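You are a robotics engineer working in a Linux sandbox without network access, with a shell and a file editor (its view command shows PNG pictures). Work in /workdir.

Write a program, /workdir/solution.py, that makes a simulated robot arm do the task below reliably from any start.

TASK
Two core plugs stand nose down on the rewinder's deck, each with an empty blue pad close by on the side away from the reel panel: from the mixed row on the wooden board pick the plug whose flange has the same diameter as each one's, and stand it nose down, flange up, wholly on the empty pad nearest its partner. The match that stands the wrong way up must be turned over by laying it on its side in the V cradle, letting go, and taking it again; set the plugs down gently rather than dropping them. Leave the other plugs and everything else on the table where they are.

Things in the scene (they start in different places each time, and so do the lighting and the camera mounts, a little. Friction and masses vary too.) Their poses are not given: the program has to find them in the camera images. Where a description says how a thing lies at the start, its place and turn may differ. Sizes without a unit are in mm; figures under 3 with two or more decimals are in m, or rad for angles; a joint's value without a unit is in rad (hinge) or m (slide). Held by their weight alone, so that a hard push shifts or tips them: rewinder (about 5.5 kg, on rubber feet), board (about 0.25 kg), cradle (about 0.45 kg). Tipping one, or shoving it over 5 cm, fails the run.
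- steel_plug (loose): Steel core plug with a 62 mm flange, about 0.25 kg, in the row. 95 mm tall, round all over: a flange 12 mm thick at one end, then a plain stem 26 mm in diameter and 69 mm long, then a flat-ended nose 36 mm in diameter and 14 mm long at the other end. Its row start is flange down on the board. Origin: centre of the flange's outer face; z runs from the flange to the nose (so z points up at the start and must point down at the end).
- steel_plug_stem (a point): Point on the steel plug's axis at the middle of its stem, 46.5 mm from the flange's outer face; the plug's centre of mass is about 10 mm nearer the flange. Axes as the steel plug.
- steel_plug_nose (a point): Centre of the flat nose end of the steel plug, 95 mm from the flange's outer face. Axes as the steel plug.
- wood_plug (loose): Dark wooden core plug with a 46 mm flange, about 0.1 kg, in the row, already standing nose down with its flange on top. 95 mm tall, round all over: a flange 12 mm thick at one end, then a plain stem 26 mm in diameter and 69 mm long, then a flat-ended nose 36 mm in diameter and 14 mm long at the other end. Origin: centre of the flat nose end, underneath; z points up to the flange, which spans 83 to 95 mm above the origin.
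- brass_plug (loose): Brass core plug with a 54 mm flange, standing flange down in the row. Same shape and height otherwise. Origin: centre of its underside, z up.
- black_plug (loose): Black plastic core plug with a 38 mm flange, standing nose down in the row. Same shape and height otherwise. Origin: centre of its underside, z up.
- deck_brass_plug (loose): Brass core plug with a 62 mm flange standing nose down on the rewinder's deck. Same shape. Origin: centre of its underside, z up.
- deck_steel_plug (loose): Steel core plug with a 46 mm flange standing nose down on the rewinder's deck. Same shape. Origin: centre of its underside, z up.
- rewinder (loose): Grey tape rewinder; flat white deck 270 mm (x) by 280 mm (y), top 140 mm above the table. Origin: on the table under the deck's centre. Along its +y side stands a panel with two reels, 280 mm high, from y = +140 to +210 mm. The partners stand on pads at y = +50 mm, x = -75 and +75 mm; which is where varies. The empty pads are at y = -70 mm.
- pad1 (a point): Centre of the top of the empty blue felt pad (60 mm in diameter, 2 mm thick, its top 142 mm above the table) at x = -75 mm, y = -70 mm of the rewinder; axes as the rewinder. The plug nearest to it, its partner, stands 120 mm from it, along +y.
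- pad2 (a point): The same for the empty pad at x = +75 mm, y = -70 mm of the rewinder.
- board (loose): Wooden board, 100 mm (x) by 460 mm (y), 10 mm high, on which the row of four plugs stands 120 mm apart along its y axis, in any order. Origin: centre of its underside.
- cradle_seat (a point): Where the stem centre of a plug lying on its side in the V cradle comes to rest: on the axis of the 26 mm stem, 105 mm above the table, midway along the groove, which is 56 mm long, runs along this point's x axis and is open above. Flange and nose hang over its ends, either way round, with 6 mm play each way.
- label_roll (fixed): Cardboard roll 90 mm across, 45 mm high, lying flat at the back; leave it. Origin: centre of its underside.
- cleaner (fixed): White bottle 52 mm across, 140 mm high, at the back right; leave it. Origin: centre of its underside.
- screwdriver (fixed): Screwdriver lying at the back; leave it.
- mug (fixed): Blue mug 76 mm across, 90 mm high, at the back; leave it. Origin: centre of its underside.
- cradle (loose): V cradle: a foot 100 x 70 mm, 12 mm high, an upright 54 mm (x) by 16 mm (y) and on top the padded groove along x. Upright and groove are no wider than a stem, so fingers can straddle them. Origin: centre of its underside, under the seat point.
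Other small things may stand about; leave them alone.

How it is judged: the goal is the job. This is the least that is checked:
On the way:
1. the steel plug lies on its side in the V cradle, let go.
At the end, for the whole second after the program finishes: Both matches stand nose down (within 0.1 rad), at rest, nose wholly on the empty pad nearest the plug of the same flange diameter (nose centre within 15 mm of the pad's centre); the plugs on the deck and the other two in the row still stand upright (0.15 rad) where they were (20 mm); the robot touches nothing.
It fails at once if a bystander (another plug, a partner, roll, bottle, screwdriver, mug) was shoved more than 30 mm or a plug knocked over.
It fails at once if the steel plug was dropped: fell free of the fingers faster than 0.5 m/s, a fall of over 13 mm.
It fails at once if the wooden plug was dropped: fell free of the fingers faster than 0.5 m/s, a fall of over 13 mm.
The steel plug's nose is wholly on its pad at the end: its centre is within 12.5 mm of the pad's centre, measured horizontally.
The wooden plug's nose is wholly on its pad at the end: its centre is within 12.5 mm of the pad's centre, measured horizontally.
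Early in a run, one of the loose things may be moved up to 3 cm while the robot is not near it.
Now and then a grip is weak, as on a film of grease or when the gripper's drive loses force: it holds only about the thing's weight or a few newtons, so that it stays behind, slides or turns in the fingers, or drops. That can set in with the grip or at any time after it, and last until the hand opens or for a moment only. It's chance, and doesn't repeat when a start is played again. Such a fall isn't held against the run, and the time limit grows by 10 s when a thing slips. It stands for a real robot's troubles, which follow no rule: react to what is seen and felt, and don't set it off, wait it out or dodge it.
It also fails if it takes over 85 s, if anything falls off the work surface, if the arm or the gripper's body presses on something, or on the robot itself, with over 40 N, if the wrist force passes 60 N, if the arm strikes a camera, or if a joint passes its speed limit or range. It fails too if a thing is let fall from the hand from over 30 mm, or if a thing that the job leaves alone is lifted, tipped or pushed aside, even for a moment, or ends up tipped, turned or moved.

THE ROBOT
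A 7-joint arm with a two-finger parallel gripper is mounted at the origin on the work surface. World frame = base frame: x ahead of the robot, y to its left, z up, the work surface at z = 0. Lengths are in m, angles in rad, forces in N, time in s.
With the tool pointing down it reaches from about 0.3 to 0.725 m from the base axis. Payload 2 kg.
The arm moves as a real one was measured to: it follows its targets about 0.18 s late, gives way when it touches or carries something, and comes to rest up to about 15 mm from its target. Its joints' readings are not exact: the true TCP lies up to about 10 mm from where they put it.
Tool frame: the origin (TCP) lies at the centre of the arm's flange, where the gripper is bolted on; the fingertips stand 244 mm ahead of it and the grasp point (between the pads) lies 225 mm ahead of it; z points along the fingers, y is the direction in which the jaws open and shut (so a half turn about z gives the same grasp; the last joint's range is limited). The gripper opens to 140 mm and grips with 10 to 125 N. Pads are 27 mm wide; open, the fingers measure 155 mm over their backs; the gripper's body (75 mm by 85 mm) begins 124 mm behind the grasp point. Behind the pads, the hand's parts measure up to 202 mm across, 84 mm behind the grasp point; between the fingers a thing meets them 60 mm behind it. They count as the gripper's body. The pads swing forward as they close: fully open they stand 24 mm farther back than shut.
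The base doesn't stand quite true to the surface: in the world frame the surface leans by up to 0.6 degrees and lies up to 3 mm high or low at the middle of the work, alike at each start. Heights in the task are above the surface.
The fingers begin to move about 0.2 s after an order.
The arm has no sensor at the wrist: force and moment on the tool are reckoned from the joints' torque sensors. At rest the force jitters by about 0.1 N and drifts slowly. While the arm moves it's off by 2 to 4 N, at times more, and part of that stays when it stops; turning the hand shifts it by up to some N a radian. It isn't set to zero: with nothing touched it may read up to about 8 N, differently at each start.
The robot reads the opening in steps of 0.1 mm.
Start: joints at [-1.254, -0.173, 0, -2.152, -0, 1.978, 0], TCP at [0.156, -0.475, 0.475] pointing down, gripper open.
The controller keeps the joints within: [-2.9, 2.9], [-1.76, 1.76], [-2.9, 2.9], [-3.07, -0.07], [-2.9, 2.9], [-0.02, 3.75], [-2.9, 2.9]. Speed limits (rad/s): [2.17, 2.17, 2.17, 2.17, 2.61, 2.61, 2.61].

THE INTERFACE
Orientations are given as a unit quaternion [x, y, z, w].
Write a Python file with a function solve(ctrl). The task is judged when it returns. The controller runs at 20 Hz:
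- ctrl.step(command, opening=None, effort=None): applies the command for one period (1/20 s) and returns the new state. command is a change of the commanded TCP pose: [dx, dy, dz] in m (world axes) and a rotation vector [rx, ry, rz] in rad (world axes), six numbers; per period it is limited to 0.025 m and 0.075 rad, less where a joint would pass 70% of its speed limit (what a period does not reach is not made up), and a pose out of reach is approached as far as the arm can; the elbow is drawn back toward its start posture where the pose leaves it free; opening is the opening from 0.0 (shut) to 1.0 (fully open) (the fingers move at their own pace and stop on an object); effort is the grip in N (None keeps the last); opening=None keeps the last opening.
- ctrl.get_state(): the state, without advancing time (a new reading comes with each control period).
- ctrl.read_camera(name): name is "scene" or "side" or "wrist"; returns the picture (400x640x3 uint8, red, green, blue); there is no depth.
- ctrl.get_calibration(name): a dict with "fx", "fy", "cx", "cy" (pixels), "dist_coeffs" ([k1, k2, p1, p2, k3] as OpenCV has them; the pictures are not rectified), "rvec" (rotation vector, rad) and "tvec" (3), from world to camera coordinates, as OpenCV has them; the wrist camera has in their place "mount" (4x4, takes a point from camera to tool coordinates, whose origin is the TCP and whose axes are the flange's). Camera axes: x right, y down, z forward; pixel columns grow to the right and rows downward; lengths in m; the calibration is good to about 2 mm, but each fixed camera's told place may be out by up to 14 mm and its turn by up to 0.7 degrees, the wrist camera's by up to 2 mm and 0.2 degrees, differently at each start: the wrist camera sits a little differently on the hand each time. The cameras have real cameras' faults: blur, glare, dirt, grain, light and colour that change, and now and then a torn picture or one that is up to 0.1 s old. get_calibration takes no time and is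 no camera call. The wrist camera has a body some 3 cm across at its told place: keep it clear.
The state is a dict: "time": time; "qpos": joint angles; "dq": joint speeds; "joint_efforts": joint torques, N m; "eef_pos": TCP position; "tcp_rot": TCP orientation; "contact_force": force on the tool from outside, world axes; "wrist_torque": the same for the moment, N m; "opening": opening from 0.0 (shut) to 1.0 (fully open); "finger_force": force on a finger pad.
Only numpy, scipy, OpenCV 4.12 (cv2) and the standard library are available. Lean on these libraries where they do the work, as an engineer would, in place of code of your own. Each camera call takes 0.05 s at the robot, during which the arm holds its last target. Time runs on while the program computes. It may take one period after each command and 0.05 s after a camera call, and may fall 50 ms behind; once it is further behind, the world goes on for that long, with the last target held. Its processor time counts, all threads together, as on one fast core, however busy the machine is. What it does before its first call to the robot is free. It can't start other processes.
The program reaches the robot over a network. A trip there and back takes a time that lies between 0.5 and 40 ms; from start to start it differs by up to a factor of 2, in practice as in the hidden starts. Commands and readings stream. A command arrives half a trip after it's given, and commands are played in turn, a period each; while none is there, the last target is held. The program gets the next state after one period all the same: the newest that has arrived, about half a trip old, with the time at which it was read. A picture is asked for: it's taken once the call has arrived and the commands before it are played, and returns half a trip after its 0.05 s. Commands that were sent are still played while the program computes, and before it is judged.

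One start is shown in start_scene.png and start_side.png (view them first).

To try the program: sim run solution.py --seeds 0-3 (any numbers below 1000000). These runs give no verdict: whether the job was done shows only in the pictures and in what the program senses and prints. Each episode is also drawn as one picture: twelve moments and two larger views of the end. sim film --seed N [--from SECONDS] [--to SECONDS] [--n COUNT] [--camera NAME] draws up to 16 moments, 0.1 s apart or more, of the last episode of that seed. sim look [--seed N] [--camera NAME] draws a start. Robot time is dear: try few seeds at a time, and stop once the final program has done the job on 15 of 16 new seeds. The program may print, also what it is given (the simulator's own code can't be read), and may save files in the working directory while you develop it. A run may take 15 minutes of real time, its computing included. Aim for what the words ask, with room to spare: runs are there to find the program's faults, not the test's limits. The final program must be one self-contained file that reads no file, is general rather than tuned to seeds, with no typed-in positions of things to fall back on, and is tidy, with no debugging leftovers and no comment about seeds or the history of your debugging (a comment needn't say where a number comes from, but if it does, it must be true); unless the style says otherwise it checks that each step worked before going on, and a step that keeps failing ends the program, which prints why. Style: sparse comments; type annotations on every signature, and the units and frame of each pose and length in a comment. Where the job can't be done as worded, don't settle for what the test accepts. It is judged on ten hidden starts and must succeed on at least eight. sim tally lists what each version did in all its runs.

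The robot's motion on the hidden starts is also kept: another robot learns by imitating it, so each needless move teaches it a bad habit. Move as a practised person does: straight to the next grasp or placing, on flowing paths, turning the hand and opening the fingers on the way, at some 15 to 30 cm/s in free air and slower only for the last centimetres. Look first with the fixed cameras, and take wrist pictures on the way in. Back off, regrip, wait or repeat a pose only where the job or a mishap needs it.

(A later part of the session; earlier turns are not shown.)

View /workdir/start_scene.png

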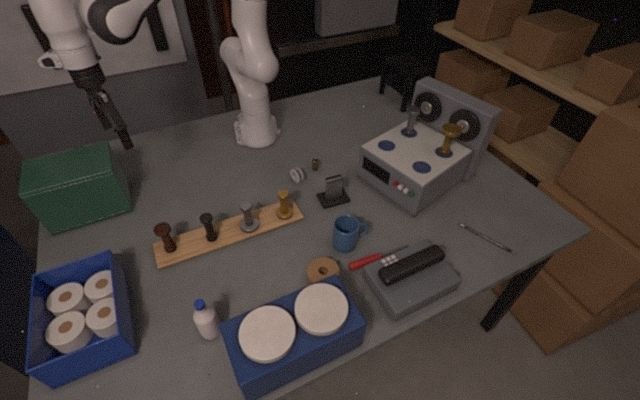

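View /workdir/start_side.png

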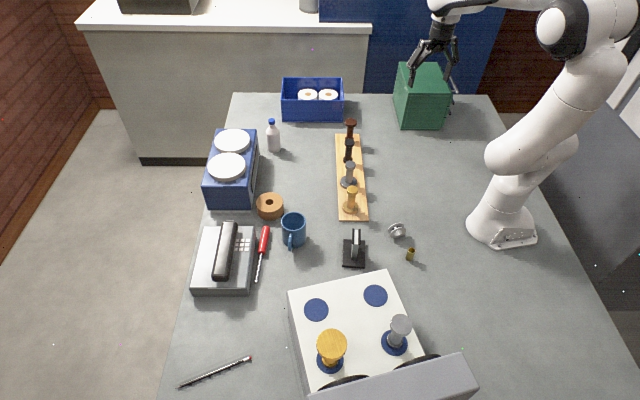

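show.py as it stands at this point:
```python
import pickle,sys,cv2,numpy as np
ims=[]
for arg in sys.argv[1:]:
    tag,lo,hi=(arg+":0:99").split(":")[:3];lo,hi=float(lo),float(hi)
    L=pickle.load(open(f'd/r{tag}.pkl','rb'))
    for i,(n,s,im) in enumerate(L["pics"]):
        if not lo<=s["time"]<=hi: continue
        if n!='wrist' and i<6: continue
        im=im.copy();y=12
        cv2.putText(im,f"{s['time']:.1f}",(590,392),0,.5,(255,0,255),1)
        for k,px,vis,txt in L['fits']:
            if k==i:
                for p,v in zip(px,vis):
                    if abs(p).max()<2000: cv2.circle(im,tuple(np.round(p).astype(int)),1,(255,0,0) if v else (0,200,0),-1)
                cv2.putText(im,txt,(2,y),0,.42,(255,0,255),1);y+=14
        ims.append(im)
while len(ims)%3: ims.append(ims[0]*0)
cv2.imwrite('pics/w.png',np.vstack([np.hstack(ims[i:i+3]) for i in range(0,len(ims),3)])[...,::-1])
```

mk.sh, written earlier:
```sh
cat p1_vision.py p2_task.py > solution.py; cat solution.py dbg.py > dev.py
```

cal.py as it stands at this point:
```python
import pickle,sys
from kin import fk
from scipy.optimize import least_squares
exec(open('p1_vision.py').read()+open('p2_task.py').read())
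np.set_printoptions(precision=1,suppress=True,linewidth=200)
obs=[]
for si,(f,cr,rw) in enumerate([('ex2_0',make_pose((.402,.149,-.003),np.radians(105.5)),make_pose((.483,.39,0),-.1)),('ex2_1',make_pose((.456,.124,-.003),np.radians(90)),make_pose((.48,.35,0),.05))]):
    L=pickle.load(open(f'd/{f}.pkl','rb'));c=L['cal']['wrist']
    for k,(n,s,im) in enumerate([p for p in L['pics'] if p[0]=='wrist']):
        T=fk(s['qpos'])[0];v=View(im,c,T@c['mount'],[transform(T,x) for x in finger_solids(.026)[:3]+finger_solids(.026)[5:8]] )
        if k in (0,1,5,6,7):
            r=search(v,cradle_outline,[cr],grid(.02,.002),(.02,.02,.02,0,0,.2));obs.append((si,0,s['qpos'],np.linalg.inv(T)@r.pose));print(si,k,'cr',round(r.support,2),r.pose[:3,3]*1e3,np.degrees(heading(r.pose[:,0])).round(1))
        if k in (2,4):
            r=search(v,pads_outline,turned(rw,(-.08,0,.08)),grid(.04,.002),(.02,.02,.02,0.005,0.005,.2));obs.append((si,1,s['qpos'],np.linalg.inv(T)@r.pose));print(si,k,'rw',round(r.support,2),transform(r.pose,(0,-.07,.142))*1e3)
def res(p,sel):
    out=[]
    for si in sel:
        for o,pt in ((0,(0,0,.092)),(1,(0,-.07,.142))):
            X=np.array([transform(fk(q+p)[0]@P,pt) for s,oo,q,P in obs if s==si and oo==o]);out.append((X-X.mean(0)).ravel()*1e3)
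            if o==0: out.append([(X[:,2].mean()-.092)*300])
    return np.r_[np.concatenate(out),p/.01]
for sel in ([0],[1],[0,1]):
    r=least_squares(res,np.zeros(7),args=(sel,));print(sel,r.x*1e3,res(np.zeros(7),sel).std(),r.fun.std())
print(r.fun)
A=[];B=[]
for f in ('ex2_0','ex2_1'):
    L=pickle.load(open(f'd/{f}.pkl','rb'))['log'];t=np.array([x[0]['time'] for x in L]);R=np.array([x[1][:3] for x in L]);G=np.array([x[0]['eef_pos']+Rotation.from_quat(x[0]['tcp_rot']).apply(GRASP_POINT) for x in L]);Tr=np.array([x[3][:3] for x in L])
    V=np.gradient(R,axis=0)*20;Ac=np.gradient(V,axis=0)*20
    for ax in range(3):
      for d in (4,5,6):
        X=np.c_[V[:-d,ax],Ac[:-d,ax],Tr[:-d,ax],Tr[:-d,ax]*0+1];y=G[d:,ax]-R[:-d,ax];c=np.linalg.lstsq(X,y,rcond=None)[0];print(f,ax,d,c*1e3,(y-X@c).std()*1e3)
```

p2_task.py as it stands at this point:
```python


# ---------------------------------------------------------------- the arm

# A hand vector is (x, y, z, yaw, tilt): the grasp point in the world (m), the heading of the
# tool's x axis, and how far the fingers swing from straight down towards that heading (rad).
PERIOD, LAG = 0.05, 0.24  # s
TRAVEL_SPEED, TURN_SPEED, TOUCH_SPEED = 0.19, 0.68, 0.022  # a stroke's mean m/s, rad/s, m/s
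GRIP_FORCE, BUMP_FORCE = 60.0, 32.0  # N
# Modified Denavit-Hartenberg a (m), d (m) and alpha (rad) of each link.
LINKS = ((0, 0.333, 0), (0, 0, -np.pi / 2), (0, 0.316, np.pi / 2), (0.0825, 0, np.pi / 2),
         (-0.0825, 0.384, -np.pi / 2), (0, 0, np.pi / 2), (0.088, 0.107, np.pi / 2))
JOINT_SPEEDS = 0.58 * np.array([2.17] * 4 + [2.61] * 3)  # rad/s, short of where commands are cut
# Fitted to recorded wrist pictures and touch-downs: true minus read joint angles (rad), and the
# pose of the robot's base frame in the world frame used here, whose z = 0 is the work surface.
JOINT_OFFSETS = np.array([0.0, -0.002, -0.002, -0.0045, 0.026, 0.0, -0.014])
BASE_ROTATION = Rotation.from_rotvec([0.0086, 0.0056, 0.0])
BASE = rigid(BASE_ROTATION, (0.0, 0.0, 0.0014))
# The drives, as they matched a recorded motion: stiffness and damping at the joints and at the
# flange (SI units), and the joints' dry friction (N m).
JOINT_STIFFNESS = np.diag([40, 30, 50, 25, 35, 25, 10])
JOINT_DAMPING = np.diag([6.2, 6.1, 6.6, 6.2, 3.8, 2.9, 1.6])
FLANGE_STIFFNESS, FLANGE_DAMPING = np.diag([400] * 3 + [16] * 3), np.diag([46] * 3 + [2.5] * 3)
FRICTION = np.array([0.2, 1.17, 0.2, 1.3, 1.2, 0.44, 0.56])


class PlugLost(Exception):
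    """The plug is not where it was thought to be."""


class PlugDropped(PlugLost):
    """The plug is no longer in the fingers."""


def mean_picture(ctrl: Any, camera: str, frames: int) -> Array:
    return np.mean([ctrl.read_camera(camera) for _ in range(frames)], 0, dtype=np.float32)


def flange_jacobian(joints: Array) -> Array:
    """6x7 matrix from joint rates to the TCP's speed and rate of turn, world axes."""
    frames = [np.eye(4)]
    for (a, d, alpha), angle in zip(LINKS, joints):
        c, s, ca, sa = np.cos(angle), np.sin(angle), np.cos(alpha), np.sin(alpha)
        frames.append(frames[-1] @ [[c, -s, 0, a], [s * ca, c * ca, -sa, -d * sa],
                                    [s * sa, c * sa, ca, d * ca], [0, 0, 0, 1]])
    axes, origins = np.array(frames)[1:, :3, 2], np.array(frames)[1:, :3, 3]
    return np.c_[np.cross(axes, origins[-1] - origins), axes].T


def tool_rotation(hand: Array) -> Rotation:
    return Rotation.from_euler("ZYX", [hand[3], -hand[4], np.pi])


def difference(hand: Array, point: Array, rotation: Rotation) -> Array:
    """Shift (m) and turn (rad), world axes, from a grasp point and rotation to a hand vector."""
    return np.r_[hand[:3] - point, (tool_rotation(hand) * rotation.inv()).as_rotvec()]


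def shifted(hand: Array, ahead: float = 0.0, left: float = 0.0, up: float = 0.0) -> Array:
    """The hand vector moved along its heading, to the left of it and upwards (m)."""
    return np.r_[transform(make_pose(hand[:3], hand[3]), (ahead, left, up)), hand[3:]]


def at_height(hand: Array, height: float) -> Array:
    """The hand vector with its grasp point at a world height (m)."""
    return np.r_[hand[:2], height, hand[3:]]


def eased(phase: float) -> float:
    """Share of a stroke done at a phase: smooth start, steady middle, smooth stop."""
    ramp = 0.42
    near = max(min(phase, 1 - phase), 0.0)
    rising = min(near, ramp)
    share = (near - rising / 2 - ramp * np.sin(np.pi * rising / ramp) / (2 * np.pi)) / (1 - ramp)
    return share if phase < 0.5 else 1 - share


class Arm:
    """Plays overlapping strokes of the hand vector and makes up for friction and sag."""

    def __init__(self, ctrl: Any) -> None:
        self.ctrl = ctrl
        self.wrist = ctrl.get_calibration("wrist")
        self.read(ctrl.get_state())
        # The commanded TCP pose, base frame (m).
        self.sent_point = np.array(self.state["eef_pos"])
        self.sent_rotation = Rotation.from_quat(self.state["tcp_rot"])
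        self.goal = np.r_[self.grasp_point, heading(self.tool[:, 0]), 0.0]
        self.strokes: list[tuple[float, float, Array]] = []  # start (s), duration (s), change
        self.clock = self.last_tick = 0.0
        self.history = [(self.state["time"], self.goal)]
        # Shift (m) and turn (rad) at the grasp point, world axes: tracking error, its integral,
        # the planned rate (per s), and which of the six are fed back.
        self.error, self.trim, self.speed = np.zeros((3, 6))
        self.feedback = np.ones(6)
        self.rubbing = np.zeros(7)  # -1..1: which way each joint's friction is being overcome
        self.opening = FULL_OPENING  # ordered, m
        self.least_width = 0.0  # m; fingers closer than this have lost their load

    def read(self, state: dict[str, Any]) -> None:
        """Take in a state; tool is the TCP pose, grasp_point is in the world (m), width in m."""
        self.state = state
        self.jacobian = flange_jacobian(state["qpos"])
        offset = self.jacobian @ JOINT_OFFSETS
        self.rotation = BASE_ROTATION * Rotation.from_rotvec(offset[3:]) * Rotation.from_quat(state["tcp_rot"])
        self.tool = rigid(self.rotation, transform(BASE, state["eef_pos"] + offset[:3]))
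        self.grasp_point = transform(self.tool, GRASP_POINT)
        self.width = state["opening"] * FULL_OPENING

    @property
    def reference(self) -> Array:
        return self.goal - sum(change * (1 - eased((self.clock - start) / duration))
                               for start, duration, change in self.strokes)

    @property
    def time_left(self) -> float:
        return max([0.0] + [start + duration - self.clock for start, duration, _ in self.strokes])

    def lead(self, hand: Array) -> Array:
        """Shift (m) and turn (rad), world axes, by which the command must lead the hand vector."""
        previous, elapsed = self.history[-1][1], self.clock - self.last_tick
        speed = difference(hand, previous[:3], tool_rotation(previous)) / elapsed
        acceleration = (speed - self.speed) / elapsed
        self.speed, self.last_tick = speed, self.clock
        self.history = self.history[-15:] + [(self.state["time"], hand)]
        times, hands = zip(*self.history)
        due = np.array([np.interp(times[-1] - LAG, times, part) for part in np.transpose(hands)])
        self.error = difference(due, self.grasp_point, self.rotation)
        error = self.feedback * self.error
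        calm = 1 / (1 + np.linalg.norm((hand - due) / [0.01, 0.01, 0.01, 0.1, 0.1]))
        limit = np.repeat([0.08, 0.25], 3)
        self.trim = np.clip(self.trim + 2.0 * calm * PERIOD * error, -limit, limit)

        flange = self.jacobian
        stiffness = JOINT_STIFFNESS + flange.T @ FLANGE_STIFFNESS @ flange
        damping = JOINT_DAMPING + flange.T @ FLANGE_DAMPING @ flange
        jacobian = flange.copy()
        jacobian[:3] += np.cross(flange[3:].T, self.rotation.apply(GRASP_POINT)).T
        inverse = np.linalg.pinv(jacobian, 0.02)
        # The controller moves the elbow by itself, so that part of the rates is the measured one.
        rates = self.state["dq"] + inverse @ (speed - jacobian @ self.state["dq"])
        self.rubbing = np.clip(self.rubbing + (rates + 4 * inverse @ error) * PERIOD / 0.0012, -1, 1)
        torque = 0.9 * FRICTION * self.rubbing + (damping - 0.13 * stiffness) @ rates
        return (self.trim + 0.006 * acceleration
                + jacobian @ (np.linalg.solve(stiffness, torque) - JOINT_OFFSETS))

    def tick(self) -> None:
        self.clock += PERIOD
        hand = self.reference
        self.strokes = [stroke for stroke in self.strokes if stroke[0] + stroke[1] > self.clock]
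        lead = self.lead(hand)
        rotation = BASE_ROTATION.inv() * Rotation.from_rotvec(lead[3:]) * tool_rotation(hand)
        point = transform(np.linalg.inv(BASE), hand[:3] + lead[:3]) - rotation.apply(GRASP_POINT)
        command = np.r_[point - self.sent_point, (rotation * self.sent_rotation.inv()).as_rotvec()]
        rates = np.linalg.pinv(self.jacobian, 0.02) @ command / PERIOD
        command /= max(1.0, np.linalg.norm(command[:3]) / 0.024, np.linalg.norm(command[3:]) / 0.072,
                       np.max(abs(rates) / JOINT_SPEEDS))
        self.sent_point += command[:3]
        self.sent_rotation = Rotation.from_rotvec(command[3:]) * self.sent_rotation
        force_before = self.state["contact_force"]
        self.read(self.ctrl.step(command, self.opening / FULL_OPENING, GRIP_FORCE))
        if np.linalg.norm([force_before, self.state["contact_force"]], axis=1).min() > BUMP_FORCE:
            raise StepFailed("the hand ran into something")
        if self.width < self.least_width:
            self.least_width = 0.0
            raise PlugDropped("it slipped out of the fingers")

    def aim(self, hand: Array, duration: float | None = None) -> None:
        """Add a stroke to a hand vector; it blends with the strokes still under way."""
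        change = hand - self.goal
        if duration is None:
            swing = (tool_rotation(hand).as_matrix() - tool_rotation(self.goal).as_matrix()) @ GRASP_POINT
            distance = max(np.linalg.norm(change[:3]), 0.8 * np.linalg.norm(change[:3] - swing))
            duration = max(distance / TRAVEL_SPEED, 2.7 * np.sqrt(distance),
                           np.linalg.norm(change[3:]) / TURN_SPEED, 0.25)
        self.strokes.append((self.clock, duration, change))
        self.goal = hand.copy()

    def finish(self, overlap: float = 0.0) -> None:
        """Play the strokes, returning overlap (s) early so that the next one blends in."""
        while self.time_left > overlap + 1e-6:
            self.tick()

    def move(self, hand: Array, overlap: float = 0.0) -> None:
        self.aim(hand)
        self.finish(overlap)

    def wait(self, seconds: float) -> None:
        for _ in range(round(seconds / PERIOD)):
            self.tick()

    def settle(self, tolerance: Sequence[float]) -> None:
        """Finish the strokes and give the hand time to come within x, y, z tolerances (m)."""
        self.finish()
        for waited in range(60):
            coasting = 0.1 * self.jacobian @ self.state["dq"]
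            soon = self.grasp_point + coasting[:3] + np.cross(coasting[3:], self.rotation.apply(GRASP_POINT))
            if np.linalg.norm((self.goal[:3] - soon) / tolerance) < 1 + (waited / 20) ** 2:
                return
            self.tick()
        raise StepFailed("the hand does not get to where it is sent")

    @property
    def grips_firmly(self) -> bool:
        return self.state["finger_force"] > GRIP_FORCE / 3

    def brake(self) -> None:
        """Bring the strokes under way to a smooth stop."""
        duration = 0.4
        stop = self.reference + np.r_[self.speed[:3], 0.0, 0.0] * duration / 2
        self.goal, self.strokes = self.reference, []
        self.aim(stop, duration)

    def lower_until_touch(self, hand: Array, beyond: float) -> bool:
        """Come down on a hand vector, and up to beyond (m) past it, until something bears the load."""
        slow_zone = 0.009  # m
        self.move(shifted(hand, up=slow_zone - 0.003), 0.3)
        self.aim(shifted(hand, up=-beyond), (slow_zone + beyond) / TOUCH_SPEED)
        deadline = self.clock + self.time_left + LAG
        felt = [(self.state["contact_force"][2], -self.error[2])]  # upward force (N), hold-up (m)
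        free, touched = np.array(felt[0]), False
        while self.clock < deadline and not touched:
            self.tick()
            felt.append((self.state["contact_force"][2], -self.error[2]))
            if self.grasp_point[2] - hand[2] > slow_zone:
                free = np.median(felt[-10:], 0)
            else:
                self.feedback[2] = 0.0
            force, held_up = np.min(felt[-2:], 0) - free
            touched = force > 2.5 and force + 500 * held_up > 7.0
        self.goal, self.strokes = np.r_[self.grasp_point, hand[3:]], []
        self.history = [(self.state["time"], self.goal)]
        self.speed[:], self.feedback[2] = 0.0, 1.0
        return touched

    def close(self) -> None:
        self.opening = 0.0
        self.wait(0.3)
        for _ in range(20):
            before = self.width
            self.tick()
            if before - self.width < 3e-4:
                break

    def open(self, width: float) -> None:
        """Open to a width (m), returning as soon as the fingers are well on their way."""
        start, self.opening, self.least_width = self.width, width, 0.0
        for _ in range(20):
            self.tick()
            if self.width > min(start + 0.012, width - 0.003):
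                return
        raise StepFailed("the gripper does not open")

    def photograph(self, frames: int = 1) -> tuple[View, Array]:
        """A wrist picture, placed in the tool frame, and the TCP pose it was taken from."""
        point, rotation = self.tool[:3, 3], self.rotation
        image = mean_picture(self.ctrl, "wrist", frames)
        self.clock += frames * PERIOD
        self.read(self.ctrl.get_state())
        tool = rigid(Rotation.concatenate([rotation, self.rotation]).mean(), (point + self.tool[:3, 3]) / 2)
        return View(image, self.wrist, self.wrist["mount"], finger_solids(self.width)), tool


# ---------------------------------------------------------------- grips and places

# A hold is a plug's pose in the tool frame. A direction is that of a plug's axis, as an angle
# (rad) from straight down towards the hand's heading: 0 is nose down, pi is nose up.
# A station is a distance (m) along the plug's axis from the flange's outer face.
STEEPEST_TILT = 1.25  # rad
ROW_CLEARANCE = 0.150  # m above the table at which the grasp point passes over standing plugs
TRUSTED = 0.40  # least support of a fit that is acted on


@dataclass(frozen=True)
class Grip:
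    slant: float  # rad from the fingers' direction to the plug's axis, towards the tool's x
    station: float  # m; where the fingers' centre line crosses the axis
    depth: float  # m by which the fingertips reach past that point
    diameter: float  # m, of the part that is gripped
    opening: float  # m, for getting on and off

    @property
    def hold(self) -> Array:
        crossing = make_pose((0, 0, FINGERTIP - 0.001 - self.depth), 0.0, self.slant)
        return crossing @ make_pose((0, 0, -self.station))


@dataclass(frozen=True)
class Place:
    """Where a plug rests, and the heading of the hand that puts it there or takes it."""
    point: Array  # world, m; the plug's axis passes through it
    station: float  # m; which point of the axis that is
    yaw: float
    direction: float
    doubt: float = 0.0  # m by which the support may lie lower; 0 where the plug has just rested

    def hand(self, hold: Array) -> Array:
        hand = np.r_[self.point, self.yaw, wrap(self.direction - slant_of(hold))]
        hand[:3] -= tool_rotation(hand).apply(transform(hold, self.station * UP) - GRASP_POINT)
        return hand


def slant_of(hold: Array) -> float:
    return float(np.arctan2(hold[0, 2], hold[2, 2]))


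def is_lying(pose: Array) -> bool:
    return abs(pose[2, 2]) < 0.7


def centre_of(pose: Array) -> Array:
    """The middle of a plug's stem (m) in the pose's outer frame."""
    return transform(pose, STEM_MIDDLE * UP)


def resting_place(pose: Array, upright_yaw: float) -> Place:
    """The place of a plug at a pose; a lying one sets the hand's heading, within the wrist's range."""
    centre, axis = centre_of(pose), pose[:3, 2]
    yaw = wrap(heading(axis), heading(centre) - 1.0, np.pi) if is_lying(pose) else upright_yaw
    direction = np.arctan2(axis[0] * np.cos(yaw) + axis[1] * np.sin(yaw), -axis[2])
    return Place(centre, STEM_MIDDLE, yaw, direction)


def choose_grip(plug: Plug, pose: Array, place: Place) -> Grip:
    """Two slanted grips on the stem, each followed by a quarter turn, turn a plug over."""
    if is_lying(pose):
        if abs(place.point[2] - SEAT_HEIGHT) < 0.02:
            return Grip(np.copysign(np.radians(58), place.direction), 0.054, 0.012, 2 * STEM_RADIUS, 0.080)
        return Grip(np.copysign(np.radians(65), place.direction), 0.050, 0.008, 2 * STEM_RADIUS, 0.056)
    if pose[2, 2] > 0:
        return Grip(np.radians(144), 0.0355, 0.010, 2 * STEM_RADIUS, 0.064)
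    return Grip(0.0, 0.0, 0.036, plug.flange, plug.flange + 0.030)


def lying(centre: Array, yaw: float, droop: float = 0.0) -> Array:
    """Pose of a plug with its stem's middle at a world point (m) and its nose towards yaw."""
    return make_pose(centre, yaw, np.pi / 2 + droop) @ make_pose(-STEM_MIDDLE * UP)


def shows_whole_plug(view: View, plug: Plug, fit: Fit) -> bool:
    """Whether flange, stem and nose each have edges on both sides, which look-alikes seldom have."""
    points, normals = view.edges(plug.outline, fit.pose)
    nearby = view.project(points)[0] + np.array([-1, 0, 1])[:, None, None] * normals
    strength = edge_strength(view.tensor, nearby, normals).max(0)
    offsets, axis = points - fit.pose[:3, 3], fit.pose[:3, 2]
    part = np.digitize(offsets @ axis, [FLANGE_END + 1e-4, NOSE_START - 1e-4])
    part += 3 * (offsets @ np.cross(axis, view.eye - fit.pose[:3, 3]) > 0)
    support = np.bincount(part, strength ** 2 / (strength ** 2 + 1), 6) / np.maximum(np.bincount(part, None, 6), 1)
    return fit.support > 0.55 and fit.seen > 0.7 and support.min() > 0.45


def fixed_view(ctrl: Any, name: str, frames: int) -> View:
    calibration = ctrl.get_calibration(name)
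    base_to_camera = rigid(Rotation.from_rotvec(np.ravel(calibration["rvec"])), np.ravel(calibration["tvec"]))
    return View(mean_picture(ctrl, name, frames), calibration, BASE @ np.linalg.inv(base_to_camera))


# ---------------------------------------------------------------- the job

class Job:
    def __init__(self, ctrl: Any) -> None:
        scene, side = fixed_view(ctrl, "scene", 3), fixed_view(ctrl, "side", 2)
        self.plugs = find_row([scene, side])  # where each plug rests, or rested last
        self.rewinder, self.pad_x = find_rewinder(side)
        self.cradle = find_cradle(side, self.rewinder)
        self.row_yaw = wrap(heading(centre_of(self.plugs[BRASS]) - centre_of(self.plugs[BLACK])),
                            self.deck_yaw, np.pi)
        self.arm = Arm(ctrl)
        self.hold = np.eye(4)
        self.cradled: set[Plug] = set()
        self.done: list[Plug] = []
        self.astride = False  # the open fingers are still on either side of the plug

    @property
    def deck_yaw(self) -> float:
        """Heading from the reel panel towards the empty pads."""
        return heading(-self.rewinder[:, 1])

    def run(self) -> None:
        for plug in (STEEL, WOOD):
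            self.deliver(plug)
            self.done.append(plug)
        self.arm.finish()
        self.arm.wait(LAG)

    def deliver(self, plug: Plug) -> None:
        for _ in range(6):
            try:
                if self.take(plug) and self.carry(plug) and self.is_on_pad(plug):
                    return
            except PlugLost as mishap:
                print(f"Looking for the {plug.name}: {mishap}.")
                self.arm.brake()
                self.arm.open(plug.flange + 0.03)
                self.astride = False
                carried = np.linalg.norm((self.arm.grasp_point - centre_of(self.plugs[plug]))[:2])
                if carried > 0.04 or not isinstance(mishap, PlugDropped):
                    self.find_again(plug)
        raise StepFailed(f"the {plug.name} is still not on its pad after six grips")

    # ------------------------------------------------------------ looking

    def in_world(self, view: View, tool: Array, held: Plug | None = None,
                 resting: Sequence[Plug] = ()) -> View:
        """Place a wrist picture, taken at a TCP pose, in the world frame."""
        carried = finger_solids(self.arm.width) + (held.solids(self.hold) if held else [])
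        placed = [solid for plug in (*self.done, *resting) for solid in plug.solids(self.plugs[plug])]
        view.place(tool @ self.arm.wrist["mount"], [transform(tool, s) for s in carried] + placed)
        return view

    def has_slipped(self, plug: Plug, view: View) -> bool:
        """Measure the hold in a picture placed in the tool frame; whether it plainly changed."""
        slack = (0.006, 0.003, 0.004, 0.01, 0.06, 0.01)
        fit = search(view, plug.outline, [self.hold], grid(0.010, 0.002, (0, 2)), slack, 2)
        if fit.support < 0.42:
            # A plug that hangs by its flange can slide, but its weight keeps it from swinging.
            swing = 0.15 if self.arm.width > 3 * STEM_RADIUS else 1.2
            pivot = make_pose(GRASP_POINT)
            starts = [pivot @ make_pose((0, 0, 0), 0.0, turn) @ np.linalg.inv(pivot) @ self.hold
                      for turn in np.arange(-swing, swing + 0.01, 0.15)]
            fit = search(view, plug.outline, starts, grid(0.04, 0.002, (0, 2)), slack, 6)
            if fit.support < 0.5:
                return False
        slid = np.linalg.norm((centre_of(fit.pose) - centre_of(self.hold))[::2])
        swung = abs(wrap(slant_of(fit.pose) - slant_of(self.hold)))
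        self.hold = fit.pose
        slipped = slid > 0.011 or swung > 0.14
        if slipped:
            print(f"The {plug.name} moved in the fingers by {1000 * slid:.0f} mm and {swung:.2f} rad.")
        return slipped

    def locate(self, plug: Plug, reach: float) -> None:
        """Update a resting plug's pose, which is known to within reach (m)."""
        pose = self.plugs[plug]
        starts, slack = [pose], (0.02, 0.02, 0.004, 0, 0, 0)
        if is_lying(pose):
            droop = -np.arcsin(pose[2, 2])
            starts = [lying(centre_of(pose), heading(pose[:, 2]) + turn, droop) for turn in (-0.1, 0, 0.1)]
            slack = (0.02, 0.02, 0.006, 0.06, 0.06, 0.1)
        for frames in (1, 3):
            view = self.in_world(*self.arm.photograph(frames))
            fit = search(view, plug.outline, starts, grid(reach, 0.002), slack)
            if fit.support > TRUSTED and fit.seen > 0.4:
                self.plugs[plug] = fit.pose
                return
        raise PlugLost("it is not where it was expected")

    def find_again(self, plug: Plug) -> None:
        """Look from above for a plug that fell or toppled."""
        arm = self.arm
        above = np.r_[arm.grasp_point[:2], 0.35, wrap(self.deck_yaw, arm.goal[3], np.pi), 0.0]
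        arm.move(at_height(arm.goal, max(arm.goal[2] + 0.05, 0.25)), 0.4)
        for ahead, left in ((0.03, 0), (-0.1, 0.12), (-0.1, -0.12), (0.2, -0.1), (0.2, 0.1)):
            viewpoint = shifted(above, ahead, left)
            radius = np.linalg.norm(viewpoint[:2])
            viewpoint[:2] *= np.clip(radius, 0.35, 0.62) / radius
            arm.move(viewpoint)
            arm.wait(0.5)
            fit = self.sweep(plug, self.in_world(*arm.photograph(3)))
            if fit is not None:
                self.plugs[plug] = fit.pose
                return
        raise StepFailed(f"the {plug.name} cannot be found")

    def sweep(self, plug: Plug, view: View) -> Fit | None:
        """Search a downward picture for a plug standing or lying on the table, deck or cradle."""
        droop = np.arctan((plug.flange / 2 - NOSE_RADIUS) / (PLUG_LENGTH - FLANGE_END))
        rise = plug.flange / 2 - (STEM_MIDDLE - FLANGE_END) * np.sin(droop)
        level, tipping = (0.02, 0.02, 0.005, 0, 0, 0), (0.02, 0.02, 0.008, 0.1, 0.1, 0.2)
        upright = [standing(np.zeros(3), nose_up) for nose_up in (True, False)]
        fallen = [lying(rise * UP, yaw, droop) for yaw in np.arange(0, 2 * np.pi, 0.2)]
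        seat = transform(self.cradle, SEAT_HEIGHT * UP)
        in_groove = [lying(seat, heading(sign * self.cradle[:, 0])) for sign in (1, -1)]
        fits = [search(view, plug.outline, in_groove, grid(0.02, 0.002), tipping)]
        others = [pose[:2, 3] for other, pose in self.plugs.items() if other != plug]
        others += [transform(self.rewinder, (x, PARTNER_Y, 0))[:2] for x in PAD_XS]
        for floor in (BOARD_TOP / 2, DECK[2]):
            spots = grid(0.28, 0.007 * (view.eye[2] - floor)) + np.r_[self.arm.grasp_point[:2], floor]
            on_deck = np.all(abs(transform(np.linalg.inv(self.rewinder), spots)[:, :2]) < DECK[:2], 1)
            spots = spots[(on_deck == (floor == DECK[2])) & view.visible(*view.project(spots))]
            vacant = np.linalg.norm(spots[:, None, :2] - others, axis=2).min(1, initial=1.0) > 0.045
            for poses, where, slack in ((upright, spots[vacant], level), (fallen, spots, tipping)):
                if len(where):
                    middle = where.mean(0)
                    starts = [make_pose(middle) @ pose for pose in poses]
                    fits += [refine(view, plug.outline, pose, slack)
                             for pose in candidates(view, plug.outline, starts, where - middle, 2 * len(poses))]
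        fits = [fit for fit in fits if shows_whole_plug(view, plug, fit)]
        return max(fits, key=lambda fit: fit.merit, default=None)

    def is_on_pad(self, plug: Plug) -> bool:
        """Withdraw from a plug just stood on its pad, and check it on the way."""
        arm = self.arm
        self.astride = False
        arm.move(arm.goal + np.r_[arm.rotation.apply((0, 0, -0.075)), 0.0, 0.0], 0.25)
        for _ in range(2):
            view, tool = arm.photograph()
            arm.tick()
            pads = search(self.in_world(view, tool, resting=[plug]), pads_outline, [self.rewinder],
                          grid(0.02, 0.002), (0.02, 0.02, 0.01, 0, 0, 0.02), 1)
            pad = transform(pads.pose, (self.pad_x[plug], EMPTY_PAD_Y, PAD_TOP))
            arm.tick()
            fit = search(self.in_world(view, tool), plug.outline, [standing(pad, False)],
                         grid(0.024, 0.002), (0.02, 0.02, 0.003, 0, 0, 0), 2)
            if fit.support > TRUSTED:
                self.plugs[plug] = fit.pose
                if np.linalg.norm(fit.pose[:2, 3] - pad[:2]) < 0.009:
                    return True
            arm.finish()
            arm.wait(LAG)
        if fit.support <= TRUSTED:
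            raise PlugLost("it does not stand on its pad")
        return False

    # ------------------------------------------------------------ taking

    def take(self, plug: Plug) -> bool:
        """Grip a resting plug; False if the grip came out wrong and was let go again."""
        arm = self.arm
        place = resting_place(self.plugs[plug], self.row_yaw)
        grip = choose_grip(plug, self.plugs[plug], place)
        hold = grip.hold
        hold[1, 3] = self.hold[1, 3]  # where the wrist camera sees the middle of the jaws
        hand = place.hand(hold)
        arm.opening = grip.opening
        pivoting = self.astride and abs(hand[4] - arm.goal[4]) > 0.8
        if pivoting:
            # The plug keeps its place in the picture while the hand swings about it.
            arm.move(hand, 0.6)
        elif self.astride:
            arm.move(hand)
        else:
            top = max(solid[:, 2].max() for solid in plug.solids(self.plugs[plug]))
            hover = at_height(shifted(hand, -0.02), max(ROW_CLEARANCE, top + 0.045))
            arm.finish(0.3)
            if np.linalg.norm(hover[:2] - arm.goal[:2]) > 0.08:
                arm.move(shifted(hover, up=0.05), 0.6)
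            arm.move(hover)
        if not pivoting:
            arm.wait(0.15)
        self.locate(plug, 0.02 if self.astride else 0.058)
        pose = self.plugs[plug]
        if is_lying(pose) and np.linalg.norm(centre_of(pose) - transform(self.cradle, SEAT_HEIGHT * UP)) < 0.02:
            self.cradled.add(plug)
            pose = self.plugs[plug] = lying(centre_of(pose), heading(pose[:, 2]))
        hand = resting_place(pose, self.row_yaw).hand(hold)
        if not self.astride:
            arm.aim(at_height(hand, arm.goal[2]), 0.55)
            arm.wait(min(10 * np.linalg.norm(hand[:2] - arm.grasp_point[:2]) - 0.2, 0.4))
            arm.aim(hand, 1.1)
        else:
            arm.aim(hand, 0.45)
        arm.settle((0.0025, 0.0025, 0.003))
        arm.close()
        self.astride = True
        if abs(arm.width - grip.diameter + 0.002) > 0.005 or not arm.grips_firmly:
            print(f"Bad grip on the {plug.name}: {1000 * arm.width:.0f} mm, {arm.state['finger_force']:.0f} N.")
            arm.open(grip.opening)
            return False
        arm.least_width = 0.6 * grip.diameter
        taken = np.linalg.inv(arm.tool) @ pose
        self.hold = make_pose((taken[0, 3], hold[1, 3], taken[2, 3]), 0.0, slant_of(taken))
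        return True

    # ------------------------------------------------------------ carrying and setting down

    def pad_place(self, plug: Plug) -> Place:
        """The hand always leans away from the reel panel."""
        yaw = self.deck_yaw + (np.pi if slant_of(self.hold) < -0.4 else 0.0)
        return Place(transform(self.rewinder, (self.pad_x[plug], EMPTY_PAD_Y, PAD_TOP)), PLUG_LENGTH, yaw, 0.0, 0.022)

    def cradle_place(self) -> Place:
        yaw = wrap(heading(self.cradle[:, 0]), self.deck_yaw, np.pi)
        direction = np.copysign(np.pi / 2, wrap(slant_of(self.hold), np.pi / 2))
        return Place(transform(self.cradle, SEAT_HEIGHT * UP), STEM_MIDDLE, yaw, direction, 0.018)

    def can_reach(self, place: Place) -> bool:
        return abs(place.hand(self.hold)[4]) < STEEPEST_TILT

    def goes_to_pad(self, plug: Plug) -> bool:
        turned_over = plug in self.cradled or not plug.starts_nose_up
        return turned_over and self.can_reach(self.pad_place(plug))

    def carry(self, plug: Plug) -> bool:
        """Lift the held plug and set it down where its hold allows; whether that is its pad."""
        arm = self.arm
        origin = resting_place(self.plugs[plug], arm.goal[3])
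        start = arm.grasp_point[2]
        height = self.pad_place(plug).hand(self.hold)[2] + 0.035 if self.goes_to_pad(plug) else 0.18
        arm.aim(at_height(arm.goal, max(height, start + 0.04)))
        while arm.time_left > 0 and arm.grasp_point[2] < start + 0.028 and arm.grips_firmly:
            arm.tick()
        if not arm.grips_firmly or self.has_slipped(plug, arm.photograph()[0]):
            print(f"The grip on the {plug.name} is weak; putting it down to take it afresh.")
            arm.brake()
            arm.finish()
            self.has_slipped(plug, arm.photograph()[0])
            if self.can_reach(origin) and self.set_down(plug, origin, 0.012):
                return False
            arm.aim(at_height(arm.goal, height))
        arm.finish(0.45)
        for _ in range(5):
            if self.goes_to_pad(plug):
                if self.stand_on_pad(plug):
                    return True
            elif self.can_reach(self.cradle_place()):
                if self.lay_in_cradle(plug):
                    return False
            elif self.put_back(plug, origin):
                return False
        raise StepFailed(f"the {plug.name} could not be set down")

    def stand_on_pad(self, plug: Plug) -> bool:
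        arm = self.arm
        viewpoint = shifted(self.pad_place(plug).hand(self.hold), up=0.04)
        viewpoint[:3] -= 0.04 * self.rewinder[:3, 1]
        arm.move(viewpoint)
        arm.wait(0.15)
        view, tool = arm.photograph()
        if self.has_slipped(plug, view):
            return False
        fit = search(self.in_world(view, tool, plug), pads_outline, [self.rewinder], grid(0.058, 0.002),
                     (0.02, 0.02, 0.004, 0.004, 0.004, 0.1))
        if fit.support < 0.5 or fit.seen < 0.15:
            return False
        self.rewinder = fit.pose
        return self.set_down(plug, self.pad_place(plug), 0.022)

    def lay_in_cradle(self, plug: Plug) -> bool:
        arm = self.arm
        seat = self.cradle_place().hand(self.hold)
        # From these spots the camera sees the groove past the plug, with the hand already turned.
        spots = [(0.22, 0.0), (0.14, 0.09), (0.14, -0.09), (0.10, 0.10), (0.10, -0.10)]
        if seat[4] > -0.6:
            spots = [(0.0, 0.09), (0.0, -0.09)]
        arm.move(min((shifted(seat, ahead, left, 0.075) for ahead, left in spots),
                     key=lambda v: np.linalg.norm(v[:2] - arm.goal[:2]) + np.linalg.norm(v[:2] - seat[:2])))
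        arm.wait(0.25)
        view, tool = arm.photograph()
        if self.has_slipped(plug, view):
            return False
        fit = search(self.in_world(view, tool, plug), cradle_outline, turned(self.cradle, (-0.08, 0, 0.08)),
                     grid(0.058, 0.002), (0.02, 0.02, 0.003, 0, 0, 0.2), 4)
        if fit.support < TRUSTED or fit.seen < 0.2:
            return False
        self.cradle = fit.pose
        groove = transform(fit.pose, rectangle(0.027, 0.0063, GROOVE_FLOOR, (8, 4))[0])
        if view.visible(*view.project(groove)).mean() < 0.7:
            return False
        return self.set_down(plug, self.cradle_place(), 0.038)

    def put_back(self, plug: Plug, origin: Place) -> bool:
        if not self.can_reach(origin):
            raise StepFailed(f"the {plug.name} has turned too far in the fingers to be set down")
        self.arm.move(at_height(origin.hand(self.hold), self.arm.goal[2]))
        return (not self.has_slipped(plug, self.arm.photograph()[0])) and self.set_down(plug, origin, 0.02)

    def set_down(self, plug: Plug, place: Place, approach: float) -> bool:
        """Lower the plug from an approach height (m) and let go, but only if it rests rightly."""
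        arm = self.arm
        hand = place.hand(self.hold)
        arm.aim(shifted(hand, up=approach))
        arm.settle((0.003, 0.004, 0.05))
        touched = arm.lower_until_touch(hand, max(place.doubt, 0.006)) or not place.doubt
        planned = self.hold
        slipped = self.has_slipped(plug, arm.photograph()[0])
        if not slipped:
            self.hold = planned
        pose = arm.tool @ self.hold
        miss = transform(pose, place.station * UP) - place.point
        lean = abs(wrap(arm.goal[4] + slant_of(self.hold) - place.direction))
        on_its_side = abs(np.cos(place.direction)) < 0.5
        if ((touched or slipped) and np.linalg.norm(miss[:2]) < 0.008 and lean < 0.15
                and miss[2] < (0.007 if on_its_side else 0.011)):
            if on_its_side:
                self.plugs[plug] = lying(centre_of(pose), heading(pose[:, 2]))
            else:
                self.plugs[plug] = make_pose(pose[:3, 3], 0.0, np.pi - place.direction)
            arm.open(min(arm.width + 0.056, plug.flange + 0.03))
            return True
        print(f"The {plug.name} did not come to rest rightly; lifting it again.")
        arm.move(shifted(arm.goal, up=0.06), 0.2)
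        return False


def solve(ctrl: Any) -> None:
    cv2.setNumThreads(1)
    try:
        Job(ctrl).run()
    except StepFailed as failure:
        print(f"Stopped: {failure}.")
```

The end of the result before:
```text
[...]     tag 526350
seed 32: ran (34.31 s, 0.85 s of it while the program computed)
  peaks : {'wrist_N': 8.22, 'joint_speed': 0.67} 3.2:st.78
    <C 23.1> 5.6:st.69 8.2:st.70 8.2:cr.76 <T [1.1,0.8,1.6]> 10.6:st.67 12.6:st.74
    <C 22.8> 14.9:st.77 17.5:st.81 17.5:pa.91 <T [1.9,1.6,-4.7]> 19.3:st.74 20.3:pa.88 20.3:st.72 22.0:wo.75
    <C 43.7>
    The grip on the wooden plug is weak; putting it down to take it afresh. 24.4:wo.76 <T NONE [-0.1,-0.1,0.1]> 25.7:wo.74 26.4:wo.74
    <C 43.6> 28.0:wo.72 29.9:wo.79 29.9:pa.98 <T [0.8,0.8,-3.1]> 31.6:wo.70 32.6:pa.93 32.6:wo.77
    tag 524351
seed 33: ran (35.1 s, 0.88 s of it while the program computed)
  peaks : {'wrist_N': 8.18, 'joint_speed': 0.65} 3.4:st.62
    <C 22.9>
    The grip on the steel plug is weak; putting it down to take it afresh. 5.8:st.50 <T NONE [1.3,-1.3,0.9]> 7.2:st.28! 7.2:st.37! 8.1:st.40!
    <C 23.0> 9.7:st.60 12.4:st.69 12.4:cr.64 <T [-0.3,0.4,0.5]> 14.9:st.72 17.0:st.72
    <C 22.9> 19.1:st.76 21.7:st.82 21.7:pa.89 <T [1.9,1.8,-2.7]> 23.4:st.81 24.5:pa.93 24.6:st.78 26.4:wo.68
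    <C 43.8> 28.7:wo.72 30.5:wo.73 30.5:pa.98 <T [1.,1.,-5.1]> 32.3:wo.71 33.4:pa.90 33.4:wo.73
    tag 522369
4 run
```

```bash
cd /workdir && grep -A14 "seed 33" log1.txt | cut -c1-220; python3 show.py 522369:3:10
```

View /workdir/pics/w.png

```text
seed 33: ran (35.1 s, 0.88 s of it while the program computed)
  peaks (forces smoothed over 0.04 s; joint_speed as a share of its limit): {'wrist_N': 8.18, 'joint_speed': 0.65}
  printed:
    3.4 steel  sup 0.62 seen 1.00 d [ 0.1 -9.2 -1.7] [ 0. -0. -0.] at [ 519.5 -353.5    8.3] 0.04s
    5.2 close -> None width 22.9 ff 61 F [-0.7  1.7  0.8] err [-0.6 -0.2  2.7] q [-0.8  0.3  0.3 -2.3 -1.4  2.6  2.1]
    The grip on the steel plug is weak; putting it down to take it afresh.
    5.8 steel  sup 0.50 seen 0.61 d [ 0.2 -1.2  2. ] [-0.4  0.1 -0.3] at [-18.9  -1.2 261.6] 0.02s
    7.2 lower_until_touch -> (np.False_, array([ 1.3, -1.3,  0.9])) width 22.8 ff 64 F [-1.1  1.6  2.3] err [-1.4  1.3 -6.9] q [-0.6  0.3  0.1 -2.3 -1.4  2.6  2.1]
    7.2 steel  sup 0.28 seen 0.68 d [-6.8 -1.6 -9.4] [-0.1  0.  -0.1] at [-25.7  -2.9 252.2] 0.02s
    7.2 steel  sup 0.37 seen 0.33 d [53.6  0.4  6.7] [-0.1 33.4 -0. ] at [ 34.7  -0.8 268.3] 0.08s
    8.1 steel  sup 0.40 seen 1.00 d [-1.5  2.2  0.1] [ 0. -0.  0.] at [ 519.1 -353.     9.4] 0.04s
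    9.1 close -> None width 23.0 ff 61 F [ 1.3  0.1 -1.4] err [-0.3  0.1 -1.2] q [-0.5  0.3 -0.  -2.3 -1.3  2.7  2. ]
    9.7 steel  sup 0.60 seen 0.59 d [ 0.7 -0.2  0.5] [-0.3  0.1 -0.2] at [-20.6  -1.4 263.2] 0.02s
    12.4 steel  sup 0.69 seen 0.59 d [-0.   0.1 -0.2] [-0.1  0.  -0.1] at [-20.6  -1.4 262.9] 0.03s
    12.4 cradle sup 0.64 seen 0.78 d [11.1 10.8  0.5] [ 0.  -0.  -3.5] at [432.8 168.8   0.5] 0.04s
--
seed 33 drawn, picture: /workdir/pics/film_60_33.png
4 run
```

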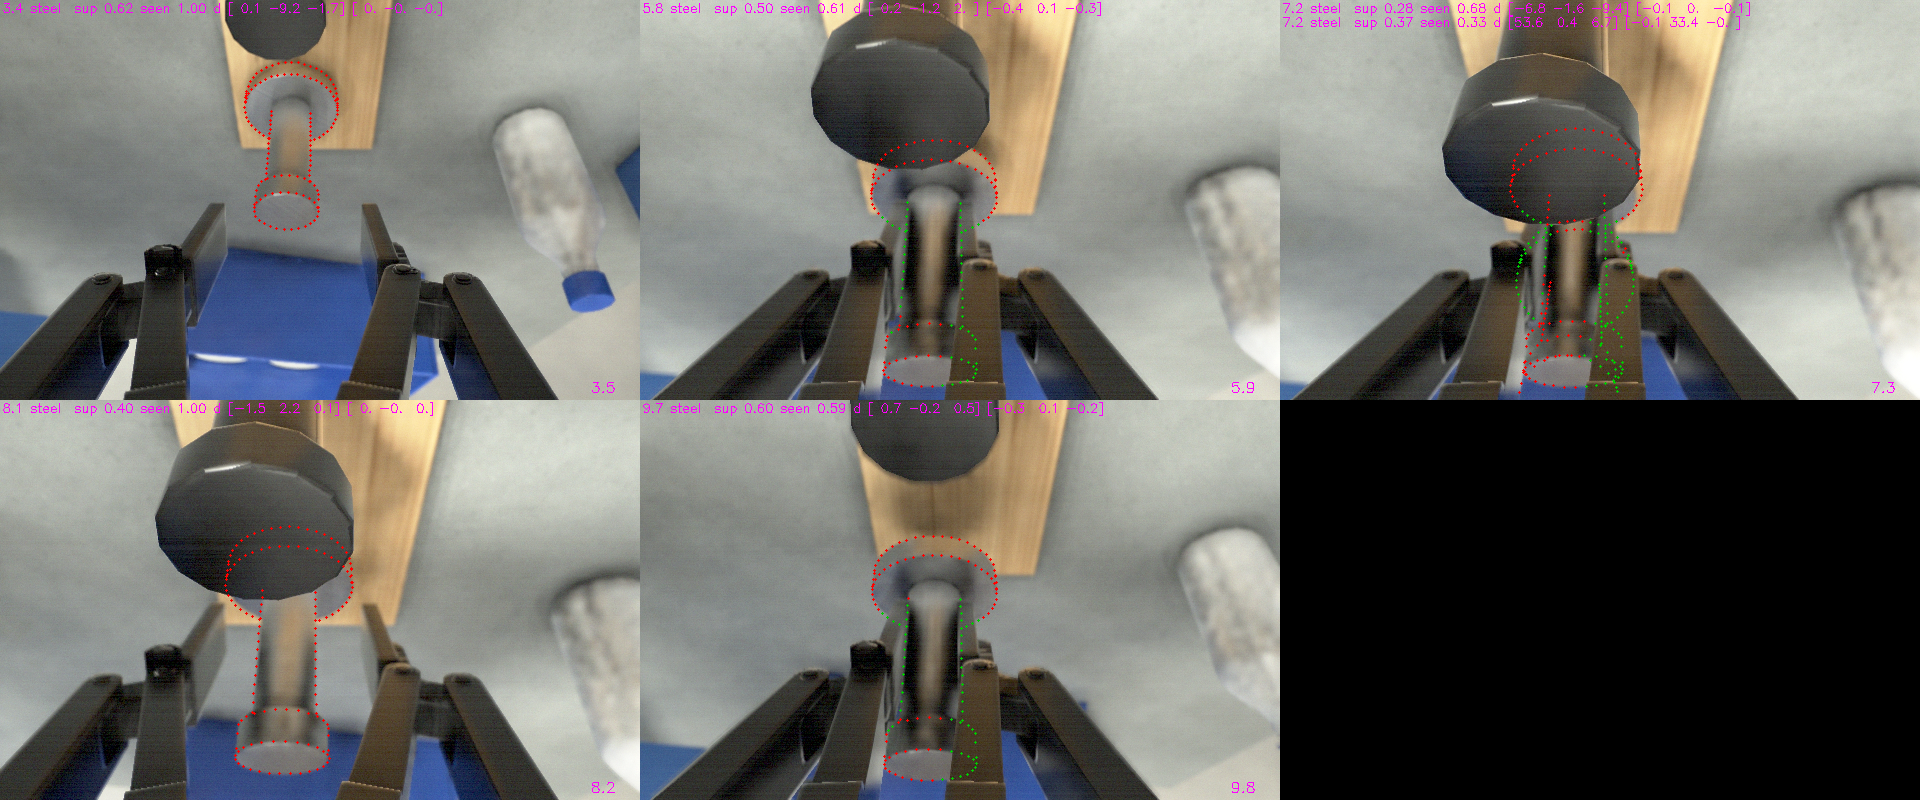

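```bash
cd /workdir && python3 - <<'E'
s=open('p2_task.py').read()
def rep(a,b):
    global s
    assert s.count(a)==1,a
    s=s.replace(a,b)
rep('''    def locate(self, plug: Plug, reach: float) -> None:
        """Update a resting plug's pose, which is known to within reach (m)."""
        pose = self.plugs[plug]
''','''    def locate(self, plug: Plug) -> None:
        """Update a resting plug's pose from a wrist picture."""
        pose = self.plugs[plug]
        # Between the fingers it can only be near, but a neighbour may hide part of it.
        reach, least_support = (0.02, 0.3) if self.astride else (0.058, TRUSTED)  # m, share
''')
rep("            if fit.support > TRUSTED and fit.seen > 0.4:","            if fit.support > least_support and fit.seen > 0.4:")
rep("self.locate(plug, 0.02 if self.astride else 0.058)","self.locate(plug)")
rep('''            if fit.support < 0.5:
                return False
        slid''','''            if fit.support < 0.5 or fit.merit < 0.22:
                return False
        slid''')
rep('''        self.astride = True
        if abs(''','''        self.astride = True
        if arm.width < 0.6 * min(grip.diameter, 2 * STEM_RADIUS):
            raise PlugLost("the fingers closed on nothing")
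        if abs(''')
rep("arm.width < 0.6 * min(grip.diameter, 2 * STEM_RADIUS)","arm.width < STEM_RADIUS")
open('p2_task.py','w').write(s)
E
sh mk.sh
(cat dev.py; sed "s/=CASE/=(1,1.3,40,0.6)/" drop.py) > dv1.py; grep -h "_CASE=" dv*.py; for i in 1 2 3 4 5; do head -1 logd$i.txt; done
```

```text
_CASE=(1,1.3,40,0.6)
_CASE=(1,2.2,27.5,.5)
_CASE=(3,3.0,60,.4)
_CASE=(2,1.3,26.5,.25)
_CASE=(1,2.8,26.5,.25)
seed 23: ran (36.42 s, 1.66 s of it while the program computed)
seed 25: ran (45.4 s, 1.44 s of it while the program computed)
seed 27: ran (48.85 s, 2.2 s of it while the program computed)
seed 28: ran (31.46 s, 5.9 s of it while the program computed)
seed 29: ran (22.34 s, 5.28 s of it while the program computed)
```

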